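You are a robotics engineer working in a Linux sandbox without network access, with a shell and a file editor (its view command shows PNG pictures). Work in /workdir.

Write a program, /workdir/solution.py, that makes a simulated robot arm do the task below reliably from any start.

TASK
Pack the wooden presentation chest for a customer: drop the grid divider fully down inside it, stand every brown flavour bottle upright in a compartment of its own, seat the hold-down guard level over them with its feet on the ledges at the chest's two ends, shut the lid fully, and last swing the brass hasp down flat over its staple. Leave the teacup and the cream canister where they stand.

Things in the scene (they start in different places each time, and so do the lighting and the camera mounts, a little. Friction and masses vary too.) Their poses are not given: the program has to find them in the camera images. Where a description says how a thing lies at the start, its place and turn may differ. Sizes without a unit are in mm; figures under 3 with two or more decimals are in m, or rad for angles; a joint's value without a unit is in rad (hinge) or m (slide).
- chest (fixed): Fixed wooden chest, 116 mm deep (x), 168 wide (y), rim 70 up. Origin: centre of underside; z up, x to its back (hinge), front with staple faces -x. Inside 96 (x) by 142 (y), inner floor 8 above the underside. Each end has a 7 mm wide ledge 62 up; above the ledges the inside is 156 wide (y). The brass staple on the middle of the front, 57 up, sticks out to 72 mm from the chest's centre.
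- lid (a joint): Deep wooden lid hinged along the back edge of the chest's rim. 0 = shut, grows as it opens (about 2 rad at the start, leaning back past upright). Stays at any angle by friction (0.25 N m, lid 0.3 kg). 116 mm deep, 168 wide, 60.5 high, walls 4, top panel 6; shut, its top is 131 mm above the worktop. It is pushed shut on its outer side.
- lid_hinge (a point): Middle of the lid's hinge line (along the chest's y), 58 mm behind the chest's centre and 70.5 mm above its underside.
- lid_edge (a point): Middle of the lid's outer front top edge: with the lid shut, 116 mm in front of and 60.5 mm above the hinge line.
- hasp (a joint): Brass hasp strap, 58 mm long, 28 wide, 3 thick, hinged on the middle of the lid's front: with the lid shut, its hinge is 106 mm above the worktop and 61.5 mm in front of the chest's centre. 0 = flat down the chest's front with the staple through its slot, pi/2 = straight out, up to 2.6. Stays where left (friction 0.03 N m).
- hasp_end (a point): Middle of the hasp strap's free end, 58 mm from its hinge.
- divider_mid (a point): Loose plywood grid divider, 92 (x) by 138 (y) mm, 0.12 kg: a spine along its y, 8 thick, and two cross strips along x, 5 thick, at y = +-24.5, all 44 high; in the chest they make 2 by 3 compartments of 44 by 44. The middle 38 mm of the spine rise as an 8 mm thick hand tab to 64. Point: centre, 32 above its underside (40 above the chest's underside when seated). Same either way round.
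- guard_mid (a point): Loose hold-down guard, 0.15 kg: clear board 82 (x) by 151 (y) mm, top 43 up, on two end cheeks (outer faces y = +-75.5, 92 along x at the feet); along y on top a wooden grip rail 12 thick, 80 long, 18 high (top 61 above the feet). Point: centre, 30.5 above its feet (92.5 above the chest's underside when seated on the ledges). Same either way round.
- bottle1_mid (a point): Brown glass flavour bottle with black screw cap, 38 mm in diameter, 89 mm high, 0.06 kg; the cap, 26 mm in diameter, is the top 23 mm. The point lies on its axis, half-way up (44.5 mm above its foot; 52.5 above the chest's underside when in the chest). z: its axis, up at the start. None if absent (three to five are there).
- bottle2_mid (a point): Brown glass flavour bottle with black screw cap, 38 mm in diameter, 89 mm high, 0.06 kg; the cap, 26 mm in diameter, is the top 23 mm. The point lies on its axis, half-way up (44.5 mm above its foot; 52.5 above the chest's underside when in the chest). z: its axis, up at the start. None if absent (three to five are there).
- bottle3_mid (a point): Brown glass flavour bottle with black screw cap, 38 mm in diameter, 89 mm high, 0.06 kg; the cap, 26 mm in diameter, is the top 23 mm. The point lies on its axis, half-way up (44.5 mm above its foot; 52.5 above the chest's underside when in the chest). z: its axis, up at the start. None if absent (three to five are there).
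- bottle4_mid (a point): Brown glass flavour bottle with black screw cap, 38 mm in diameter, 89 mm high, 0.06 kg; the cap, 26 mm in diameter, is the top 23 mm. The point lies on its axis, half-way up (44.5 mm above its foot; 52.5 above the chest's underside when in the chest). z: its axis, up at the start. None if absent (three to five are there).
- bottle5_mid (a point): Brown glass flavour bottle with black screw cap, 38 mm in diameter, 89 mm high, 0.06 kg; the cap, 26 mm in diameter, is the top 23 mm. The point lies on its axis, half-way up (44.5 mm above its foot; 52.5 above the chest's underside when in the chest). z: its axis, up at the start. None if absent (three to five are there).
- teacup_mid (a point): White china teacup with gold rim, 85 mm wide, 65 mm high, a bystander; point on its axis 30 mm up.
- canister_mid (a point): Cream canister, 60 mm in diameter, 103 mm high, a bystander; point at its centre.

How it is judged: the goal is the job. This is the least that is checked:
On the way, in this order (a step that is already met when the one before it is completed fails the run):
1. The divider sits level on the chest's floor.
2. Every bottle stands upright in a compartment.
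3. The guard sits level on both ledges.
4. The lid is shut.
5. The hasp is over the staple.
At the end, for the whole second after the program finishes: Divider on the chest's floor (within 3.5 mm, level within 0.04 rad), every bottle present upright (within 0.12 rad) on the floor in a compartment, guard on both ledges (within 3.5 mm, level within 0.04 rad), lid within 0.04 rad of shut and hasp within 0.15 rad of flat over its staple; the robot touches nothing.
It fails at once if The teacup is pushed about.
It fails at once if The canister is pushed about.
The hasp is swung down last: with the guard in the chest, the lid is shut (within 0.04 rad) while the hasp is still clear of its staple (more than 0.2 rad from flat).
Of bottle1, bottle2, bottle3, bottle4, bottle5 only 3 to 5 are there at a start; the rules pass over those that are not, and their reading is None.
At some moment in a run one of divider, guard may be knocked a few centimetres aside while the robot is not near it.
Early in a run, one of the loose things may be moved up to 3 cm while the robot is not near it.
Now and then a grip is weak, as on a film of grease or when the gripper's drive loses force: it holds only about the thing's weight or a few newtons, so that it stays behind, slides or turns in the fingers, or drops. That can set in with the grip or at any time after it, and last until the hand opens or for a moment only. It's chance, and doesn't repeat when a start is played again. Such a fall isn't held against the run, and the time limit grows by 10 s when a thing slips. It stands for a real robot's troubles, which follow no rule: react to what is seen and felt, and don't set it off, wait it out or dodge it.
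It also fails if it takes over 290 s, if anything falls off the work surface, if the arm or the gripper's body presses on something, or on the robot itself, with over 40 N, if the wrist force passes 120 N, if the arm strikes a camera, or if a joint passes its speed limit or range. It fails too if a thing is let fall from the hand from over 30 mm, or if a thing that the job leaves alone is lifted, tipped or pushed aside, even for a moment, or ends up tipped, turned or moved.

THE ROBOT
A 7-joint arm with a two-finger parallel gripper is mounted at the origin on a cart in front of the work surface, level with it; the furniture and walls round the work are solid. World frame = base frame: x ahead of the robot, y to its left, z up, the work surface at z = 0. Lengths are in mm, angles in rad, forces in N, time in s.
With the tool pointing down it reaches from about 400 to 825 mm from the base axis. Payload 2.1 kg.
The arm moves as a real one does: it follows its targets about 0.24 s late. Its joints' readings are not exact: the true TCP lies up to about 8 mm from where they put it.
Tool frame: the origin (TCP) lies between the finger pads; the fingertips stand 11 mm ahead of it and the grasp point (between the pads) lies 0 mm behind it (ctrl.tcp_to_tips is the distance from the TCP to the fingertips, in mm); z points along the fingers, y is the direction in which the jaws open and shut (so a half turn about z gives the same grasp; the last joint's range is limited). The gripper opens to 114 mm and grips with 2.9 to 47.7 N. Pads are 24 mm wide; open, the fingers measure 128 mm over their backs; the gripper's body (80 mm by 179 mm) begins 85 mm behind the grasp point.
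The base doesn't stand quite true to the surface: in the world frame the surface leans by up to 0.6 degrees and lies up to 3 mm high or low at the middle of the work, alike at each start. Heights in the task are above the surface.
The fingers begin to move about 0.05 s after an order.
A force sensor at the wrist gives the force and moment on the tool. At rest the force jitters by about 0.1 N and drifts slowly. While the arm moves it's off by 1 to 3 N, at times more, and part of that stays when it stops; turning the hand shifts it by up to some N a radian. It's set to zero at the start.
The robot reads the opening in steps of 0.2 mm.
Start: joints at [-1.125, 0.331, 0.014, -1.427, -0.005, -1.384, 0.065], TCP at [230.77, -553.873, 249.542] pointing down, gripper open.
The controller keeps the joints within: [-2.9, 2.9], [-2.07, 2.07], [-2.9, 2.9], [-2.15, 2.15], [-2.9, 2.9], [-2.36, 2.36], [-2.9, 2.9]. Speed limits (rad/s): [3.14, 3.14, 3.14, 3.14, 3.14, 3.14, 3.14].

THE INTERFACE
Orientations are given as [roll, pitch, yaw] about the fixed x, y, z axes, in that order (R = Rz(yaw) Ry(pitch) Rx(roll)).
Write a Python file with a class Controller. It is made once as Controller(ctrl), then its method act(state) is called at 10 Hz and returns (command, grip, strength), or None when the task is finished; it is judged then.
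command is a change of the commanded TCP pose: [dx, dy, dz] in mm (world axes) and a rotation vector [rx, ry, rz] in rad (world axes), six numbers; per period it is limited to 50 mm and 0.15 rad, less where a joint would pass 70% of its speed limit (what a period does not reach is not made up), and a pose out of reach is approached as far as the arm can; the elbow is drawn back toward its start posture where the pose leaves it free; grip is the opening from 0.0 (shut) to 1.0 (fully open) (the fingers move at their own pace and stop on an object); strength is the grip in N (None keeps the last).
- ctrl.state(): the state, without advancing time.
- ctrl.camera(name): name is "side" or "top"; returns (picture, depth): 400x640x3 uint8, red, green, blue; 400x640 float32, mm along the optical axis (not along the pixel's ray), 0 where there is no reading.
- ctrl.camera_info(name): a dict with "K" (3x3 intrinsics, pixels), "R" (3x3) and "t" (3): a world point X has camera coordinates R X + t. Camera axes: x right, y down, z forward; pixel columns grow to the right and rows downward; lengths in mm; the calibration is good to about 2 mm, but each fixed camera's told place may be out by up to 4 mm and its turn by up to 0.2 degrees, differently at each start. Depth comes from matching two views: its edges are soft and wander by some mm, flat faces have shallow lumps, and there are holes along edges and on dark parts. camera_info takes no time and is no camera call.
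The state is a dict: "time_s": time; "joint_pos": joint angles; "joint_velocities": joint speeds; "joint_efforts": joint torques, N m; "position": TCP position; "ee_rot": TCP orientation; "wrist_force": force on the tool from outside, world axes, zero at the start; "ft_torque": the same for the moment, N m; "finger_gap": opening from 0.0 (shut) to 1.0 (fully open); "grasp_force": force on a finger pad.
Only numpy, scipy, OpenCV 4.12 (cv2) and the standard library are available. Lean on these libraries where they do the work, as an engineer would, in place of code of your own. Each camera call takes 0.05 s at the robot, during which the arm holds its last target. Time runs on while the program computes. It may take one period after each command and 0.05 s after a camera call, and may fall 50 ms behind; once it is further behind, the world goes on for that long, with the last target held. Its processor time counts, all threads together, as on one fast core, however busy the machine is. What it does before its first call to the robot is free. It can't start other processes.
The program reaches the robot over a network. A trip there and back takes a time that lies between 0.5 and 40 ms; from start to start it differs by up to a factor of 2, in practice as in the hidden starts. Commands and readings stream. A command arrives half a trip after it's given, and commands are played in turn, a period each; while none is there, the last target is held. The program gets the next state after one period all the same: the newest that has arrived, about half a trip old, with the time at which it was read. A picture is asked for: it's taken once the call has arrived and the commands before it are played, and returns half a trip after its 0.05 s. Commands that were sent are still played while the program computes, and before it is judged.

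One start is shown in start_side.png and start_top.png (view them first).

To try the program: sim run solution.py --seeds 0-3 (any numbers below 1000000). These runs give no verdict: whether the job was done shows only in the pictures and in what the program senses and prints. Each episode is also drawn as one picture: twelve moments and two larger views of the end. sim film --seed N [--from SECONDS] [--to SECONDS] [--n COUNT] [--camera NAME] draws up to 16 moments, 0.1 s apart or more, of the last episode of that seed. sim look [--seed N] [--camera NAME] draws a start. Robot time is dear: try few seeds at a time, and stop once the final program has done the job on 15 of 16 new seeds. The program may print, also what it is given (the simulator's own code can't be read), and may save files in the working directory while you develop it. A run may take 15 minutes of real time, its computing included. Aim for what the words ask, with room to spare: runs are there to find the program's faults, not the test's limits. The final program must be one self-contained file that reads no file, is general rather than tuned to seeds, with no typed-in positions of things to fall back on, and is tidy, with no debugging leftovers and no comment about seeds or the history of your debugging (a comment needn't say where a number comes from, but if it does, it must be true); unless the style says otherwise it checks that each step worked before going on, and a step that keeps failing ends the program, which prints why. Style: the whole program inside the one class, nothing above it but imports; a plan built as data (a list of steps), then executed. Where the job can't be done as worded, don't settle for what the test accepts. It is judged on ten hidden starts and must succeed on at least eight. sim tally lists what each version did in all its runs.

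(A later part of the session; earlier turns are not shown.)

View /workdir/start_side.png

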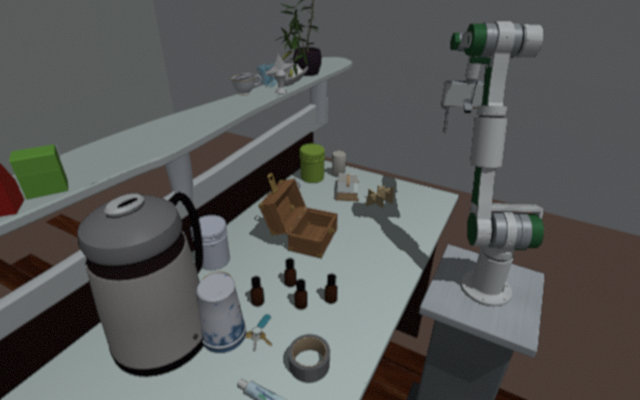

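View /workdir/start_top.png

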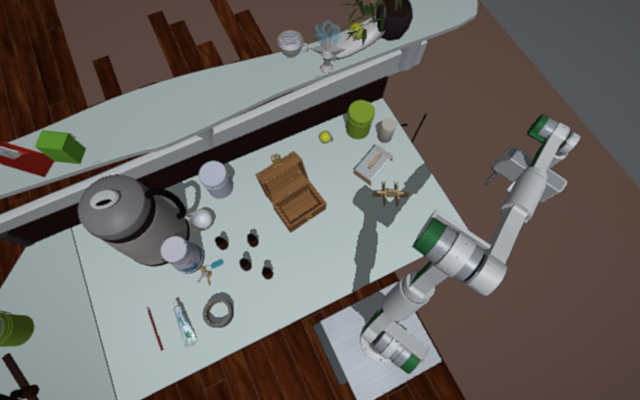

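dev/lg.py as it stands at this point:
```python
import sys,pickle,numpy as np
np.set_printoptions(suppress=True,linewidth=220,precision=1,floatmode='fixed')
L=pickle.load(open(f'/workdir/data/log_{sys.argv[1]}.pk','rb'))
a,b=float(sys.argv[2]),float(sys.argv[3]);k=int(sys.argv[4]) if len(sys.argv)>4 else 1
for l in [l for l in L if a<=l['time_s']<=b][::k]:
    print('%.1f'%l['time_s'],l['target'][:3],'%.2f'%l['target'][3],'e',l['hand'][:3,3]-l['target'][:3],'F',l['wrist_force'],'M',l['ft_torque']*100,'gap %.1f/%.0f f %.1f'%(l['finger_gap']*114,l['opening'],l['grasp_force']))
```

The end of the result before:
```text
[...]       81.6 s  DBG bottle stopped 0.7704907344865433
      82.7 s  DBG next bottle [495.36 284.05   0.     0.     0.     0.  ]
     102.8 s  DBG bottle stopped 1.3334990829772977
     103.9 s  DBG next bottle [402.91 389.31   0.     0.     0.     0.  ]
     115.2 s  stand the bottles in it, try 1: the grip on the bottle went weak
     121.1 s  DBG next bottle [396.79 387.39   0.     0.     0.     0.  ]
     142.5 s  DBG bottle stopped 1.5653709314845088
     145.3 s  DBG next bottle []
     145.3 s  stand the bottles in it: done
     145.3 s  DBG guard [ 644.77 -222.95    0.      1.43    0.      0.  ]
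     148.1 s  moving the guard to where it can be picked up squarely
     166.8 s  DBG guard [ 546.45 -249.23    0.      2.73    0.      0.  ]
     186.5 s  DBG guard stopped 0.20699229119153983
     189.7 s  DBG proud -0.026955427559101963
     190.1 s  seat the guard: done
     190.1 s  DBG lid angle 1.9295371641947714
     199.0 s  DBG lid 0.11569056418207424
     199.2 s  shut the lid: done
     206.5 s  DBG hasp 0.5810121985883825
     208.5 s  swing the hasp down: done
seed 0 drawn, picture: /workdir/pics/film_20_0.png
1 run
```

View /workdir/pics/film_20_0.png

```bash
cd /workdir; python3 dev/lg.py 3 102.7 126 2; echo;python3 dev/lg.py 0 113.5 117.5; sim film --seed 3 --from 170 --to 189 --n 16
```

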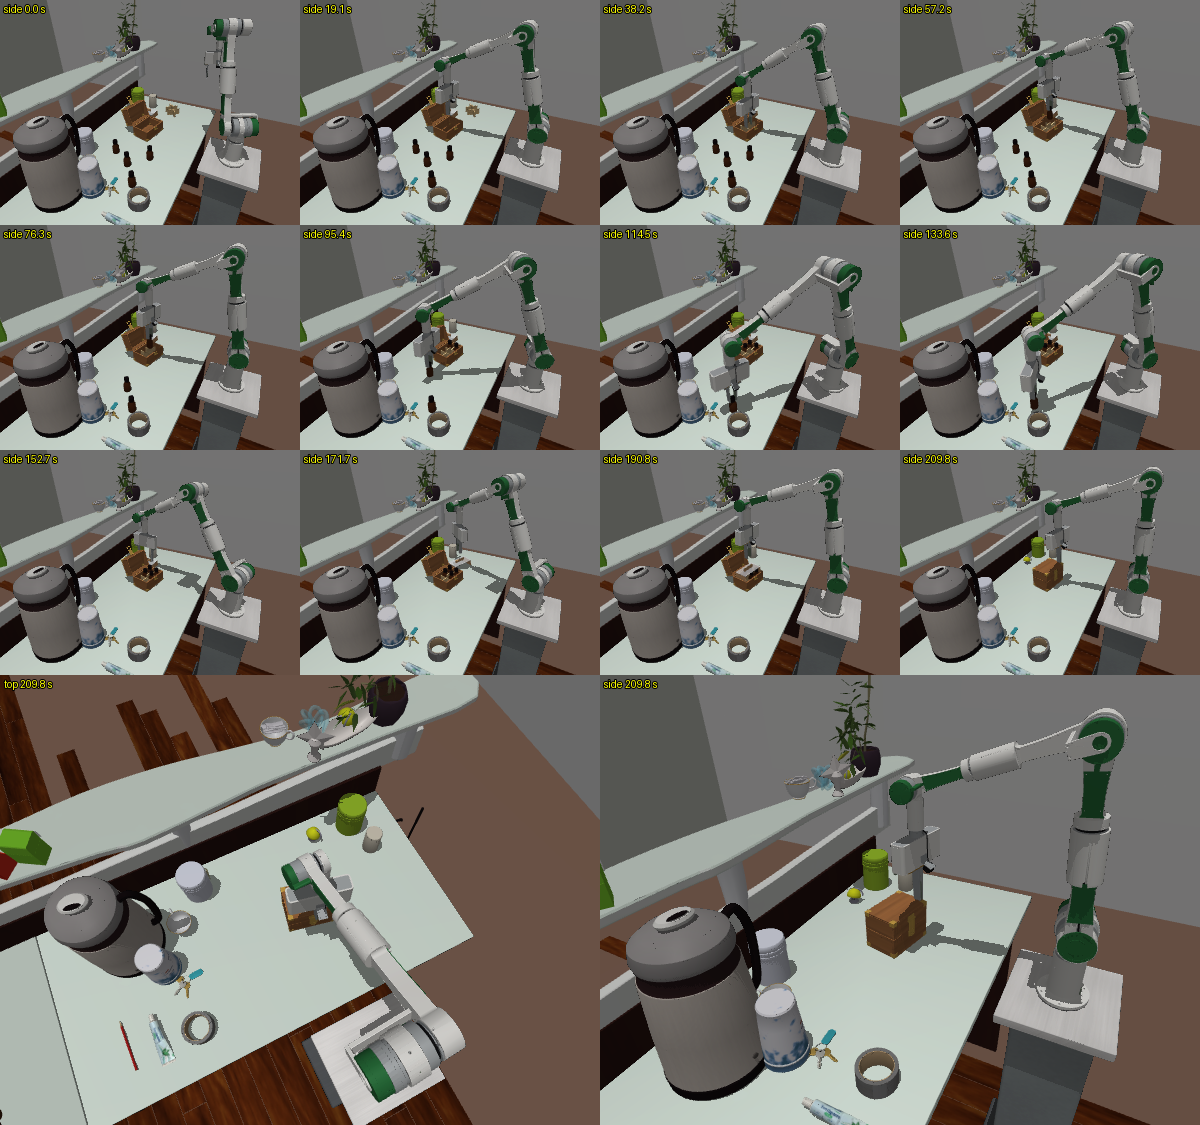

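```text
103.3 [515.1 -22.8 207.9] 0.03 e [ -0.2   0.0 -18.0] F [-0.9  0.5 -0.6] M [2.0 1.1 0.1] gap 38.4/60 f 0.0
103.5 [519.0 -17.6 214.1] 0.03 e [ -4.0  -5.2 -16.2] F [-0.5  0.2 -0.3] M [1.7 0.8 0.1] gap 58.6/60 f 0.0
103.7 [545.5  17.9 214.1] 0.02 e [-28.8 -39.5  -3.9] F [-1.1 -0.3 -1.2] M [-2.1  2.8  1.0] gap 60.0/60 f 0.0
103.9 [587.0  73.4 214.1] 0.01 e [-57.0 -80.3   1.4] F [-2.1  0.3 -2.3] M [-9.5  4.0 -0.3] gap 60.0/60 f 0.0
104.1 [631.4 132.9 214.1] 0.01 e [-68.5 -93.8   2.0] F [ 0.8 -1.8  0.0] M [-2.7  1.9 -0.6] gap 60.0/60 f 0.0
104.3 [666.9 180.4 214.1] 0.00 e [-62.2 -85.1   2.4] F [ 0.6 -1.6 -0.9] M [1.7 1.4 0.7] gap 60.0/60 f 0.0
104.5 [681.4 199.7 214.1] 0.00 e [-35.2 -49.7   2.2] F [-0.0 -0.9 -1.0] M [ 2.8 -0.7 -0.0] gap 60.0/60 f 0.0
104.7 [681.4 199.7 178.9] 0.00 e [-10.3 -11.2  36.4] F [-1.4  0.7 -0.7] M [ 4.5 -2.0 -0.0] gap 60.0/60 f 0.0
104.9 [681.4 199.7 124.4] 0.00 e [-1.0 -0.2 76.6] F [-1.4  1.0  0.8] M [1.6 0.7 0.0] gap 60.0/60 f 0.0
105.1 [681.4 199.7 114.0] 0.00 e [ 2.2  2.7 44.3] F [ 0.2  0.3 -0.9] M [1.2 0.1 0.4] gap 60.0/60 f 0.0
105.3 [681.4 199.7 114.0] 0.00 e [ 1.6  2.0 12.0] F [-0.2  1.1 -1.7] M [1.5 0.7 0.5] gap 60.0/60 f 0.0
105.5 [681.4 199.7 109.5] 0.00 e [1.1 0.0 7.6] F [-0.8  0.7 -0.4] M [1.1 1.1 0.4] gap 60.0/60 f 0.0
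105.7 [681.4 199.7 100.5] 0.00 e [ 1.0 -1.5 13.0] F [-0.5 -0.1  0.3] M [1.0 0.8 0.1] gap 60.0/60 f 0.0
105.9 [681.4 199.7  91.5] 0.00 e [ 0.3 -0.2 14.4] F [-0.8  0.3 -1.1] M [ 1.1  0.3 -0.2] gap 60.0/60 f 0.0
106.1 [681.4 199.7  82.5] 0.00 e [ 0.1  0.1 14.6] F [-1.1  0.2  0.2] M [0.8 0.2 0.7] gap 60.0/60 f 0.0
106.3 [681.4 199.7  73.5] 0.00 e [ 0.0  0.1 14.7] F [-1.0 -0.2 -0.6] M [ 1.6  0.2 -0.9] gap 60.0/60 f 0.0
106.5 [681.4 199.7  64.5] 0.00 e [ 0.1  0.1 14.7] F [-1.4 -0.1 -0.8] M [ 1.5 -0.1  0.3] gap 60.0/60 f 0.0
106.7 [681.4 199.7  55.5] 0.00 e [ 0.1  0.0 14.7] F [-1.4 -0.5 -0.8] M [ 1.3 -0.3 -0.3] gap 60.0/60 f 0.0
106.9 [681.4 199.7  46.5] 0.00 e [ 0.1 -0.0 14.7] F [-0.5 -0.1 -0.1] M [0.9 0.7 0.2] gap 60.0/60 f 0.0
107.1 [681.4 199.7  37.5] 0.00 e [ 0.1  0.0 14.7] F [-0.5 -0.6 -0.5] M [ 1.0  0.8 -0.5] gap 60.0/60 f 0.0
107.3 [681.4 199.7  32.0] 0.00 e [ 0.1  0.0 11.2] F [-1.3  0.6 -1.1] M [ 1.6  0.7 -0.2] gap 60.0/60 f 0.0
107.5 [681.4 199.7  32.0] 0.00 e [-0.1 -0.0  3.4] F [-1.1 -0.2 -0.6] M [0.8 1.1 0.0] gap 60.0/60 f 0.0
107.7 [681.4 199.7  32.0] 0.00 e [0.0 0.0 0.8] F [-1.0  0.2 -0.5] M [ 0.5  0.6 -0.4] gap 60.0/48 f 0.0
107.9 [681.4 199.7  32.0] 0.00 e [0.1 0.0 0.3] F [-0.8 -0.2 -0.2] M [ 1.7  0.2 -0.0] gap 47.1/40 f 0.0
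108.1 [681.4 199.7  32.0] 0.00 e [ 0.0 -0.4  0.1] F [-0.8 -0.2 -0.2] M [-0.9  0.7  0.3] gap 38.1/32 f 0.5
108.3 [681.4 199.7  32.0] 0.00 e [ 0.0 -0.5  0.1] F [-0.8 -0.5  0.2] M [-7.8 -0.1 -0.2] gap 37.6/24 f 12.0
108.5 [681.4 199.7  32.0] 0.00 e [ 0.0 -0.5  0.1] F [-0.8 -0.6  0.6] M [-10.3  -2.0  -0.3] gap 37.6/56 f 12.0
108.7 [681.4 199.7  32.0] 0.00 e [-0.1  0.5 -0.3] F [-0.2 -0.1 -0.3] M [ 1.9 -0.6 -1.0] gap 51.8/56 f 0.0
108.9 [681.4 199.7  45.7] 0.00 e [ -0.2   0.5 -14.0] F [-0.6 -0.0 -0.1] M [1.2 0.7 0.6] gap 55.9/56 f 0.0
109.1 [681.4 199.7  45.7] 0.05 e [ -3.3  -0.8 -12.0] F [-0.2  0.2 -0.2] M [1.5 2.1 0.2] gap 56.1/56 f 0.0
109.3 [681.4 199.7  45.7] 0.20 e [-0.8 -0.1 -3.4] F [-0.5 -0.2 -0.6] M [ 1.3  1.1 -0.4] gap 56.1/56 f 0.0
109.5 [681.4 199.6  45.7] 0.41 e [ 0.6  0.8 -0.4] F [-0.2 -0.0 -0.7] M [ 1.3  2.4 -0.1] gap 56.1/56 f 0.0
109.7 [681.4 199.6  45.7] 0.66 e [2.1 1.3 1.1] F [-2.2  0.7 -0.0] M [ 1.4  2.7 -0.8] gap 56.1/56 f 0.0
109.9 [681.4 199.5  45.7] 0.92 e [2.1 1.2 1.1] F [-2.0 -0.9 -0.0] M [-0.2  1.9 -0.1] gap 56.1/56 f 0.0
110.1 [681.4 199.4  45.7] 1.16 e [2.1 1.1 1.1] F [-0.5 -0.5  0.0] M [1.7 1.5 0.7] gap 56.1/56 f 0.0
110.3 [681.4 199.4  45.7] 1.37 e [2.1 0.9 1.1] F [-2.4 -0.8  0.3] M [1.7 3.0 0.7] gap 56.1/56 f 0.0
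110.5 [681.4 199.3  45.7] 1.52 e [ 2.5 -2.5  1.0] F [-0.7 -0.3  0.3] M [-1.4  3.6 -0.4] gap 56.1/56 f 0.0
110.7 [681.4 199.3  45.7] 1.57 e [ 2.6 -3.1  1.0] F [-1.8 -0.5 -0.0] M [0.8 2.7 0.8] gap 56.1/56 f 0.0
110.9 [681.4 199.3  32.0] 1.57 e [ 2.6 -3.1 14.7] F [-0.8 -1.3 -0.3] M [1.2 1.9 0.7] gap 56.1/56 f 0.0
111.1 [681.4 199.3  32.0] 1.57 e [ 2.7 -1.9 10.9] F [-1.7 -1.7 -0.1] M [0.6 2.2 2.2] gap 56.1/56 f 0.0
111.3 [681.4 199.3  32.0] 1.57 e [ 0.9 -0.8  3.3] F [-0.8 -0.6 -0.3] M [1.9 2.4 0.9] gap 56.1/56 f 0.0
111.5 [681.4 199.3  32.0] 1.57 e [-0.7 -0.4  0.1] F [-0.9 -0.6 -0.1] M [1.7 2.6 0.2] gap 56.1/56 f 0.0
111.7 [681.4 199.3  32.0] 1.57 e [-1.7 -0.5 -1.1] F [-1.4 -0.6 -0.5] M [1.3 1.6 1.3] gap 56.1/56 f 0.0
111.9 [681.4 199.3  32.0] 1.57 e [-0.5 -0.1 -0.4] F [-0.8 -0.6 -0.3] M [1.6 2.5 0.5] gap 56.1/48 f 0.0
112.1 [681.4 199.3  32.0] 1.57 e [-0.2  0.3 -0.1] F [-1.5 -1.0 -0.7] M [ 0.4 -2.7  0.3] gap 46.4/40 f 0.3
112.3 [681.4 199.3  32.0] 1.57 e [-0.6  3.0 -0.1] F [-1.5 -0.6 -0.5] M [1.8 1.0 0.4] gap 38.1/32 f 0.0
112.5 [681.4 199.3  32.0] 1.57 e [-0.9  3.2 -0.0] F [-1.3 -0.8 -0.2] M [5.8 2.2 2.3] gap 37.6/24 f 12.0
112.7 [681.0 200.4  32.0] 1.57 e [ 0.0  0.0 -0.0] F [-1.2 -0.4 -0.3] M [4.1 3.6 1.7] gap 37.6/46 f 12.0
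112.9 [681.0 200.4  39.3] 1.57 e [ 0.5 -1.5 -7.2] F [-1.7 -1.1 -0.5] M [1.7 3.0 2.3] gap 45.3/46 f 0.0
113.1 [681.0 200.4  71.7] 1.57 e [  0.4  -1.9 -38.4] F [-1.6 -0.4  0.1] M [-0.3  1.6  0.6] gap 46.0/46 f 0.0
113.3 [681.0 200.4  79.0] 1.57 e [ -0.4  -0.6 -27.5] F [-2.1 -0.1 -1.6] M [0.8 2.8 0.6] gap 46.0/46 f 0.0
113.5 [681.0 200.4  79.0] 1.57 e [ 0.7  0.2 -6.5] F [-1.4 -0.7  0.1] M [0.0 3.2 0.4] gap 46.0/46 f 0.0
113.7 [681.0 200.4  79.0] 1.57 e [-0.0  0.1 -1.5] F [-1.1 -1.2 -1.0] M [0.0 3.1 0.9] gap 46.0/46 f 0.0
113.9 [681.0 200.4  79.0] 1.57 e [-0.1  0.0 -0.4] F [-0.7 -0.8 -0.9] M [0.3 1.8 1.1] gap 46.0/36 f 0.0
114.1 [681.0 200.4  79.0] 1.57 e [0.0 0.0 0.2] F [-0.6 -1.0 -0.6] M [ 0.1  2.3 -0.8] gap 34.8/28 f 0.0
114.3 [681.0 200.4  79.0] 1.57 e [0.1 0.0 0.7] F [-1.2 -1.1 -0.7] M [0.9 3.5 0.8] gap 26.0/20 f 0.4
114.5 [681.0 200.4  79.0] 1.57 e [0.0 0.0 1.0] F [-1.1 -0.8 -1.4] M [0.8 2.2 0.8] gap 25.4/12 f 35.0
114.7 [681.0 200.4  79.0] 1.57 e [0.2 0.0 1.6] F [-1.3 -0.7 -1.3] M [0.9 3.1 0.2] gap 25.7/0 f 13.8
114.9 [681.0 200.4  94.5] 1.57 e [  0.2   0.0 -14.4] F [-1.1 -0.8 -1.4] M [1.3 2.7 1.5] gap 25.7/0 f 13.8
115.1 [681.0 200.4 118.5] 1.57 e [ -0.6  -0.1 -35.2] F [-1.2 -0.6 -1.6] M [2.3 0.2 0.6] gap 25.7/0 f 13.8
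115.3 [681.0 200.4 123.1] 1.57 e [  0.1  -0.0 -20.3] F [-1.1 -0.5 -1.6] M [0.6 2.4 0.5] gap 25.7/0 f 13.8
115.5 [679.1 199.5 123.1] 1.56 e [ 2.4  1.0 -4.7] F [-0.5 -1.3 -0.5] M [0.9 2.8 0.3] gap 25.7/0 f 13.8
115.7 [664.7 192.7 123.1] 1.46 e [15.9  7.5 -0.8] F [-0.8 -1.4 -1.9] M [1.2 2.3 1.2] gap 25.7/0 f 13.8
115.9 [639.4 180.9 123.1] 1.28 e [34.5 16.0  1.2] F [-0.0 -0.9 -1.5] M [1.9 1.2 1.5] gap 25.7/0 f 13.8
116.1 [606.8 165.6 123.1] 1.05 e [48.7 22.9  1.4] F [-1.7  0.2  0.4] M [2.4 0.3 1.1] gap 25.7/0 f 13.8
116.3 [570.5 148.6 123.1] 0.80 e [57.6 27.1  1.8] F [-0.3 -1.2 -1.2] M [1.2 1.1 0.9] gap 25.7/0 f 13.8
116.5 [534.3 131.6 123.1] 0.55 e [60.5 28.5  2.1] F [-1.8  1.0 -0.1] M [1.5 1.8 0.0] gap 25.7/0 f 13.8
116.7 [501.7 116.4 123.1] 0.32 e [57.5 26.9  2.5] F [-1.6 -1.3 -1.4] M [1.8 2.8 0.3] gap 25.7/0 f 13.8
116.9 [476.4 104.5 123.1] 0.14 e [48.3 22.4  2.7] F [-1.3 -1.0 -1.0] M [1.5 1.8 0.9] gap 25.7/0 f 13.8
117.1 [462.0  97.8 123.1] 0.04 e [31.3 14.8  2.7] F [-1.2 -0.4 -0.6] M [ 0.5  1.2 -0.6] gap 25.7/0 f 13.8
117.3 [460.0  96.8 127.3] 0.03 e [12.0  6.1 -1.7] F [-0.7 -0.6 -1.5] M [-0.1  3.5  0.5] gap 25.7/0 f 13.8
117.5 [460.0  96.8 151.6] 0.03 e [  2.7   1.6 -24.7] F [-0.8  0.3 -1.4] M [ 0.1  4.7 -0.1] gap 25.7/0 f 13.8
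117.7 [460.0  96.8 175.8] 0.03 e [ -1.1  -0.6 -38.2] F [-1.2 -0.3 -1.4] M [0.9 1.7 0.5] gap 25.7/0 f 13.8
117.9 [460.0  96.8 180.0] 0.03 e [  0.6   0.6 -19.2] F [-1.9 -0.5 -0.8] M [1.8 1.3 0.8] gap 25.7/0 f 13.8
118.1 [460.1  92.7 180.0] 0.03 e [ 0.5  4.5 -4.7] F [ 0.1 -0.5 -1.1] M [1.0 1.5 0.2] gap 25.7/0 f 13.8
118.3 [460.8  65.5 180.0] 0.03 e [-0.8 30.5 -1.1] F [-1.2  0.1 -1.1] M [ 1.8  1.5 -0.3] gap 25.7/0 f 13.8
118.5 [461.9  26.3 180.0] 0.03 e [ 0.4 56.7  1.1] F [-0.8  0.9 -0.8] M [7.3 1.3 0.5] gap 25.7/0 f 13.8
118.7 [462.8  -8.9 180.0] 0.03 e [ 0.9 59.2  1.5] F [ 0.8 -0.4 -0.1] M [ 2.2  1.2 -0.1] gap 25.7/0 f 13.8
118.9 [463.2 -24.1 180.0] 0.03 e [ 1.3 37.4  1.6] F [-0.0  1.4 -1.0] M [1.7 0.7 0.4] gap 25.7/0 f 13.8
119.1 [463.2 -24.1 180.0] 0.03 e [ 0.5 10.1  1.8] F [ 0.1 -0.2 -1.9] M [-0.7  0.7  1.1] gap 25.7/0 f 13.8
119.3 [463.2 -24.1 175.5] 0.03 e [0.4 1.0 5.9] F [-1.1  0.2 -1.5] M [ 0.5  1.9 -0.0] gap 25.7/0 f 13.8
119.5 [463.2 -24.1 166.5] 0.03 e [ 0.7  0.4 12.8] F [-0.7  0.2 -0.7] M [ 0.5  1.7 -0.2] gap 25.7/0 f 13.8
119.7 [463.2 -24.1 157.5] 0.03 e [ 0.2  0.3 14.3] F [-0.8 -0.1 -1.4] M [0.1 1.2 0.7] gap 25.7/0 f 13.8
119.9 [463.2 -24.1 156.0] 0.03 e [0.1 0.0 7.2] F [-0.7 -0.6 -1.4] M [0.8 0.4 0.3] gap 25.7/0 f 13.8
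120.1 [463.2 -24.1 156.0] 0.03 e [-0.0 -0.0  1.8] F [-1.3  0.2 -1.2] M [1.7 1.5 0.5] gap 25.7/0 f 13.8
120.3 [463.2 -24.1 154.5] 0.03 e [0.1 0.1 1.8] F [-1.5  0.3 -1.3] M [ 0.5  2.0 -0.2] gap 25.7/0 f 13.8
120.5 [463.2 -24.1 151.5] 0.03 e [0.0 0.0 3.8] F [-1.0  0.1 -1.2] M [ 2.2  0.7 -0.4] gap 25.7/0 f 13.8
120.7 [463.2 -24.1 148.5] 0.03 e [0.1 0.0 5.0] F [-0.6  1.0 -1.2] M [2.0 0.9 0.6] gap 25.7/0 f 13.8
120.9 [463.2 -24.1 145.5] 0.03 e [ 0.1 -0.0  5.1] F [-0.7  0.6 -1.4] M [2.0 0.9 1.2] gap 25.7/0 f 13.8
121.1 [463.2 -24.1 142.5] 0.03 e [ 0.0 -0.0  5.0] F [-0.9  0.5 -1.4] M [0.0 0.6 1.1] gap 25.7/0 f 13.8
121.3 [463.2 -24.1 139.5] 0.03 e [ 0.0 -0.0  4.9] F [-0.7  0.6 -1.1] M [2.2 0.5 1.4] gap 25.7/0 f 13.8
121.5 [463.2 -24.1 136.5] 0.03 e [ 0.0 -0.0  4.9] F [-0.8  0.2 -0.9] M [0.8 1.2 0.4] gap 25.7/0 f 13.8
121.7 [463.2 -24.1 133.5] 0.03 e [ 0.0 -0.0  4.9] F [-0.8  0.6 -1.2] M [ 2.1  0.6 -0.8] gap 25.7/0 f 13.8
121.9 [463.2 -24.1 130.5] 0.03 e [ 0.0 -0.0  4.9] F [-1.2 -0.1 -0.6] M [ 1.1  0.6 -0.0] gap 25.7/0 f 13.8
122.1 [463.2 -24.1 127.5] 0.03 e [ 0.0 -0.0  4.9] F [-0.6  0.2 -1.1] M [ 2.2  0.4 -0.4] gap 25.7/0 f 13.8
122.3 [463.2 -24.1 125.0] 0.03 e [ 0.0 -0.1  4.4] F [-0.3 -0.2 -1.1] M [ 1.3 -0.3  0.2] gap 25.7/0 f 13.8
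122.5 [463.2 -24.1 118.0] 0.03 e [ 0.1 -0.1  8.6] F [-0.7  0.5 -1.1] M [1.2 0.1 0.2] gap 25.7/0 f 13.8
122.7 [463.2 -24.1 111.0] 0.03 e [ 0.1 -0.2 10.9] F [-0.6 -0.0 -0.5] M [ 2.1  0.4 -0.3] gap 25.7/0 f 13.8
122.9 [463.2 -24.1 104.0] 0.03 e [ 0.0 -0.1 11.3] F [-0.6 -0.2 -0.8] M [1.8 0.9 0.2] gap 25.7/0 f 13.8
123.1 [463.2 -24.1  97.0] 0.03 e [ 0.0 -0.0 11.4] F [-0.6 -0.1 -1.2] M [ 1.8  0.9 -0.4] gap 25.7/0 f 13.8
123.3 [463.2 -24.1  91.0] 0.03 e [ 0.0 -0.0 10.4] F [-0.9  0.4 -0.8] M [ 0.7  1.2 -0.2] gap 25.7/0 f 13.8
123.5 [463.2 -24.1  88.8] 0.03 e [ 0.0 -0.0  6.0] F [-0.8 -0.4 -1.2] M [ 1.1  1.4 -0.0] gap 25.7/0 f 13.8
123.7 [463.2 -24.1  86.6] 0.03 e [ 0.0 -0.0  4.1] F [-1.5  0.4 -1.4] M [ 1.4  1.6 -0.2] gap 25.7/0 f 13.8
123.9 [463.2 -24.1  84.4] 0.03 e [ 0.1 -0.0  3.8] F [-1.1  0.1 -1.0] M [ 0.6  1.7 -1.1] gap 25.7/0 f 13.8
124.1 [463.2 -24.1  82.2] 0.03 e [0.1 0.0 4.1] F [-0.6  0.2  1.1] M [ 3.0  2.1 -0.7] gap 25.7/0 f 13.8
124.3 [463.2 -24.1  80.0] 0.03 e [0.3 0.0 3.9] F [-0.3 -0.1  1.1] M [3.5 1.0 0.4] gap 25.7/0 f 13.8
124.5 [463.2 -24.1  77.8] 0.03 e [0.4 0.0 3.7] F [-1.1 -0.2  0.9] M [ 3.7 -0.4 -0.5] gap 25.7/0 f 13.8
124.7 [463.2 -24.1  77.0] 0.03 e [0.1 0.0 2.3] F [-1.0 -0.5  0.5] M [4.3 1.2 0.2] gap 25.7/0 f 13.8
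124.9 [463.2 -24.1  77.0] 0.03 e [0.1 0.0 0.7] F [-0.6  0.8  1.2] M [5.7 2.1 0.0] gap 25.7/36 f 13.8
125.1 [463.2 -24.1  88.8] 0.03 e [ -0.4  -0.1 -11.9] F [-0.8  0.3 -0.5] M [1.9 0.3 1.2] gap 34.8/36 f 0.0
125.3 [463.2 -24.1 150.2] 0.03 e [ -3.4  -0.0 -71.9] F [-0.8  0.2 -1.3] M [ 1.7  2.2 -0.4] gap 35.7/36 f 0.0
125.5 [463.2 -24.1 190.0] 0.03 e [ -2.4  -0.2 -76.6] F [-1.4  0.1  1.9] M [ 2.5  2.5 -0.1] gap 35.7/36 f 0.0
125.7 [463.2 -24.1 190.0] 0.03 e [ -0.2  -0.6 -28.1] F [-1.1  0.5 -1.2] M [ 1.4  0.8 -0.3] gap 35.7/36 f 0.0

113.5 [402.7 389.0  79.0] -0.52 e [ -2.5  -2.7 -27.0] F [-3.2  0.0 -0.9] M [-1.3  7.5  1.8] gap 46.0/46 f 0.0
113.6 [402.7 389.0  79.0] -0.52 e [ -0.2  -0.4 -14.6] F [-4.0  1.0 -0.3] M [-1.0  8.8  1.7] gap 46.0/46 f 0.0
113.7 [402.7 389.0  79.0] -0.52 e [ 0.7  0.6 -6.6] F [-2.6  0.7 -0.4] M [-0.3  9.0  1.8] gap 46.0/46 f 0.0
113.8 [402.7 389.0  79.0] -0.52 e [ 0.3  0.3 -3.1] F [-2.5  0.0 -0.0] M [0.4 7.6 0.9] gap 46.0/46 f 0.0
113.9 [402.7 389.0  79.0] -0.52 e [ 0.1  0.1 -1.5] F [-2.5 -0.5 -0.2] M [-1.6  8.2  0.9] gap 46.0/46 f 0.0
114.0 [402.7 389.0  79.0] -0.52 e [ 0.0 -0.0 -0.8] F [-2.8 -0.5 -0.6] M [0.3 9.2 1.7] gap 46.0/46 f 0.0
114.1 [402.7 389.0  79.0] -0.52 e [ 0.1  0.1 -0.4] F [-2.4 -0.4 -0.0] M [-0.6  8.6  1.8] gap 46.0/36 f 0.0
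114.2 [402.7 389.0  79.0] -0.52 e [0.3 0.3 0.0] F [-2.4 -0.3 -0.4] M [-1.6  8.2  1.6] gap 43.9/32 f 0.0
114.3 [402.7 389.0  79.0] -0.52 e [0.5 0.5 0.3] F [-2.5 -0.5  0.1] M [-1.1  8.8  3.0] gap 35.2/28 f 0.0
114.4 [402.7 389.0  79.0] -0.52 e [0.7 0.8 0.6] F [-2.5 -0.3 -0.2] M [-0.3  8.5  2.5] gap 30.5/24 f 0.0
114.5 [402.7 389.0  79.0] -0.52 e [0.8 0.8 0.9] F [-2.8 -0.5  0.6] M [-2.2  8.6  2.5] gap 26.5/20 f 0.1
114.6 [402.7 389.0  79.0] -0.52 e [0.3 0.4 0.9] F [-2.4 -0.1 -0.9] M [1.2 8.2 2.3] gap 25.4/16 f 35.0
114.7 [402.7 389.0  79.0] -0.52 e [0.3 0.3 0.8] F [-2.6  0.1  1.1] M [-0.2 12.2  2.3] gap 25.5/12 f 26.2
114.8 [402.7 389.0  79.0] -0.52 e [0.1 0.2 0.6] F [-2.7 -0.3 -0.2] M [0.1 9.3 1.2] gap 26.0/8 f 1.9
114.9 [402.7 389.0  79.0] -0.52 e [0.2 0.1 0.3] F [-2.7 -0.1  0.0] M [0.7 8.5 1.5] gap 26.0/0 f 1.6
115.0 [402.7 389.0  86.0] -0.52 e [ 0.2  0.1 -6.8] F [-2.6  0.1  0.0] M [1.0 9.3 2.4] gap 26.0/0 f 1.6
115.1 [402.7 389.0  99.0] -0.52 e [  0.2   0.1 -19.8] F [-2.6 -0.0 -0.5] M [0.7 8.3 2.2] gap 26.0/0 f 1.6
115.2 [402.7 389.0  99.0] -0.52 e [  0.1   0.1 -18.3] F [-2.5  0.4  0.0] M [1.1 9.8 2.3] gap 26.0/0 f 1.6
115.3 [402.7 389.0  99.0] -0.52 e [ -1.7  -1.9 -13.5] F [-2.0 -0.8 -0.5] M [1.7 8.1 1.8] gap 26.0/0 f 1.6
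115.4 [402.7 389.0  99.0] -0.52 e [-1.8 -2.1 -6.9] F [-2.7 -0.8 -0.5] M [-1.8  9.1  2.0] gap 26.0/0 f 1.6
115.5 [402.7 389.0  96.5] -0.52 e [-1.1 -1.3 -0.7] F [-3.1 -0.6  0.1] M [-1.9  9.0  2.2] gap 25.8/0 f 1.6
115.6 [402.7 389.0  94.0] -0.52 e [-0.7 -0.8  3.4] F [-2.8 -0.2 -0.3] M [-2.0  8.4  1.4] gap 25.5/0 f 1.6
115.7 [402.7 389.0  91.5] -0.52 e [0.7 0.3 7.0] F [-2.4 -1.5  2.3] M [-1.0  5.8  1.4] gap 23.0/0 f 1.8
115.8 [402.7 389.0  89.0] -0.52 e [1.9 1.7 9.4] F [-3.3 -0.7  3.0] M [0.5 8.0 1.7] gap 22.9/0 f 1.8
115.9 [402.7 389.0  86.5] -0.52 e [ 2.8  2.9 11.8] F [-2.6  0.1  2.8] M [5.9 3.0 1.9] gap 22.7/0 f 1.9
116.0 [402.7 389.0  84.0] -0.52 e [ 1.8  2.1 11.5] F [-2.2  0.2  0.0] M [-1.6  8.7  1.3] gap 26.0/0 f 0.7
116.1 [402.7 389.0  81.5] -0.52 e [-1.0 -0.8  9.6] F [-3.1 -1.2 -0.1] M [-5.9 12.2  0.8] gap 26.0/0 f 1.6
116.2 [402.7 389.0  79.0] -0.52 e [-0.6 -0.6  8.9] F [-2.8 -0.2  0.2] M [-5.3 11.3  2.5] gap 26.0/0 f 1.6
116.3 [402.7 389.0  76.5] -0.52 e [-0.4 -0.4  8.6] F [-2.7 -0.7 -0.4] M [-4.6 11.3  1.8] gap 26.0/0 f 1.6
116.4 [402.7 389.0  74.0] -0.52 e [-0.2 -0.3  8.5] F [-2.8 -1.0 -0.2] M [-5.3 12.2  1.1] gap 26.0/0 f 1.6
116.5 [402.7 389.0  71.5] -0.52 e [-0.1 -0.2  8.4] F [-2.9 -0.2  0.5] M [-4.1 11.3  1.9] gap 26.0/0 f 1.6
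116.6 [402.7 389.0  71.0] -0.52 e [-0.0 -0.1  6.4] F [-3.2  0.6  0.2] M [-3.3 11.0  2.3] gap 26.0/0 f 1.6
116.7 [402.7 389.0  71.0] -0.52 e [-0.0 -0.1  3.9] F [-2.7 -0.3 -0.1] M [-3.7 11.1  1.8] gap 26.0/36 f 1.6
116.8 [402.7 389.0  71.0] -0.52 e [0.1 0.1 2.0] F [-2.8  0.1 -0.1] M [0.6 9.0 2.3] gap 28.2/36 f 0.0
116.9 [402.7 389.0  73.7] -0.52 e [ 0.1  0.1 -1.7] F [-2.9 -0.4  0.2] M [0.6 8.6 1.5] gap 34.9/36 f 0.0
117.0 [402.7 389.0  81.1] -0.52 e [ 0.1  0.1 -9.6] F [-2.6  0.0 -0.0] M [0.5 9.2 1.9] gap 35.9/36 f 0.0
117.1 [402.7 389.0  92.5] -0.52 e [  0.1   0.1 -21.0] F [-3.0  0.1  0.1] M [0.8 8.4 1.8] gap 36.0/36 f 0.0
117.2 [402.7 389.0 106.9] -0.52 e [ -0.1  -0.2 -34.8] F [-3.3 -0.2 -0.2] M [-0.8  9.3  2.2] gap 36.0/36 f 0.0
117.3 [402.7 389.0 123.5] -0.52 e [ -1.8  -2.0 -45.5] F [-3.1 -0.8 -0.5] M [-2.7  8.7  2.0] gap 36.0/36 f 0.0
117.4 [402.7 389.0 141.3] -0.52 e [ -1.5  -1.8 -52.4] F [-3.0 -0.7 -0.9] M [0.1 8.8 1.7] gap 36.0/36 f 0.0
picture: /workdir/pics/part_0_3.png
```

View /workdir/pics/part_0_3.png

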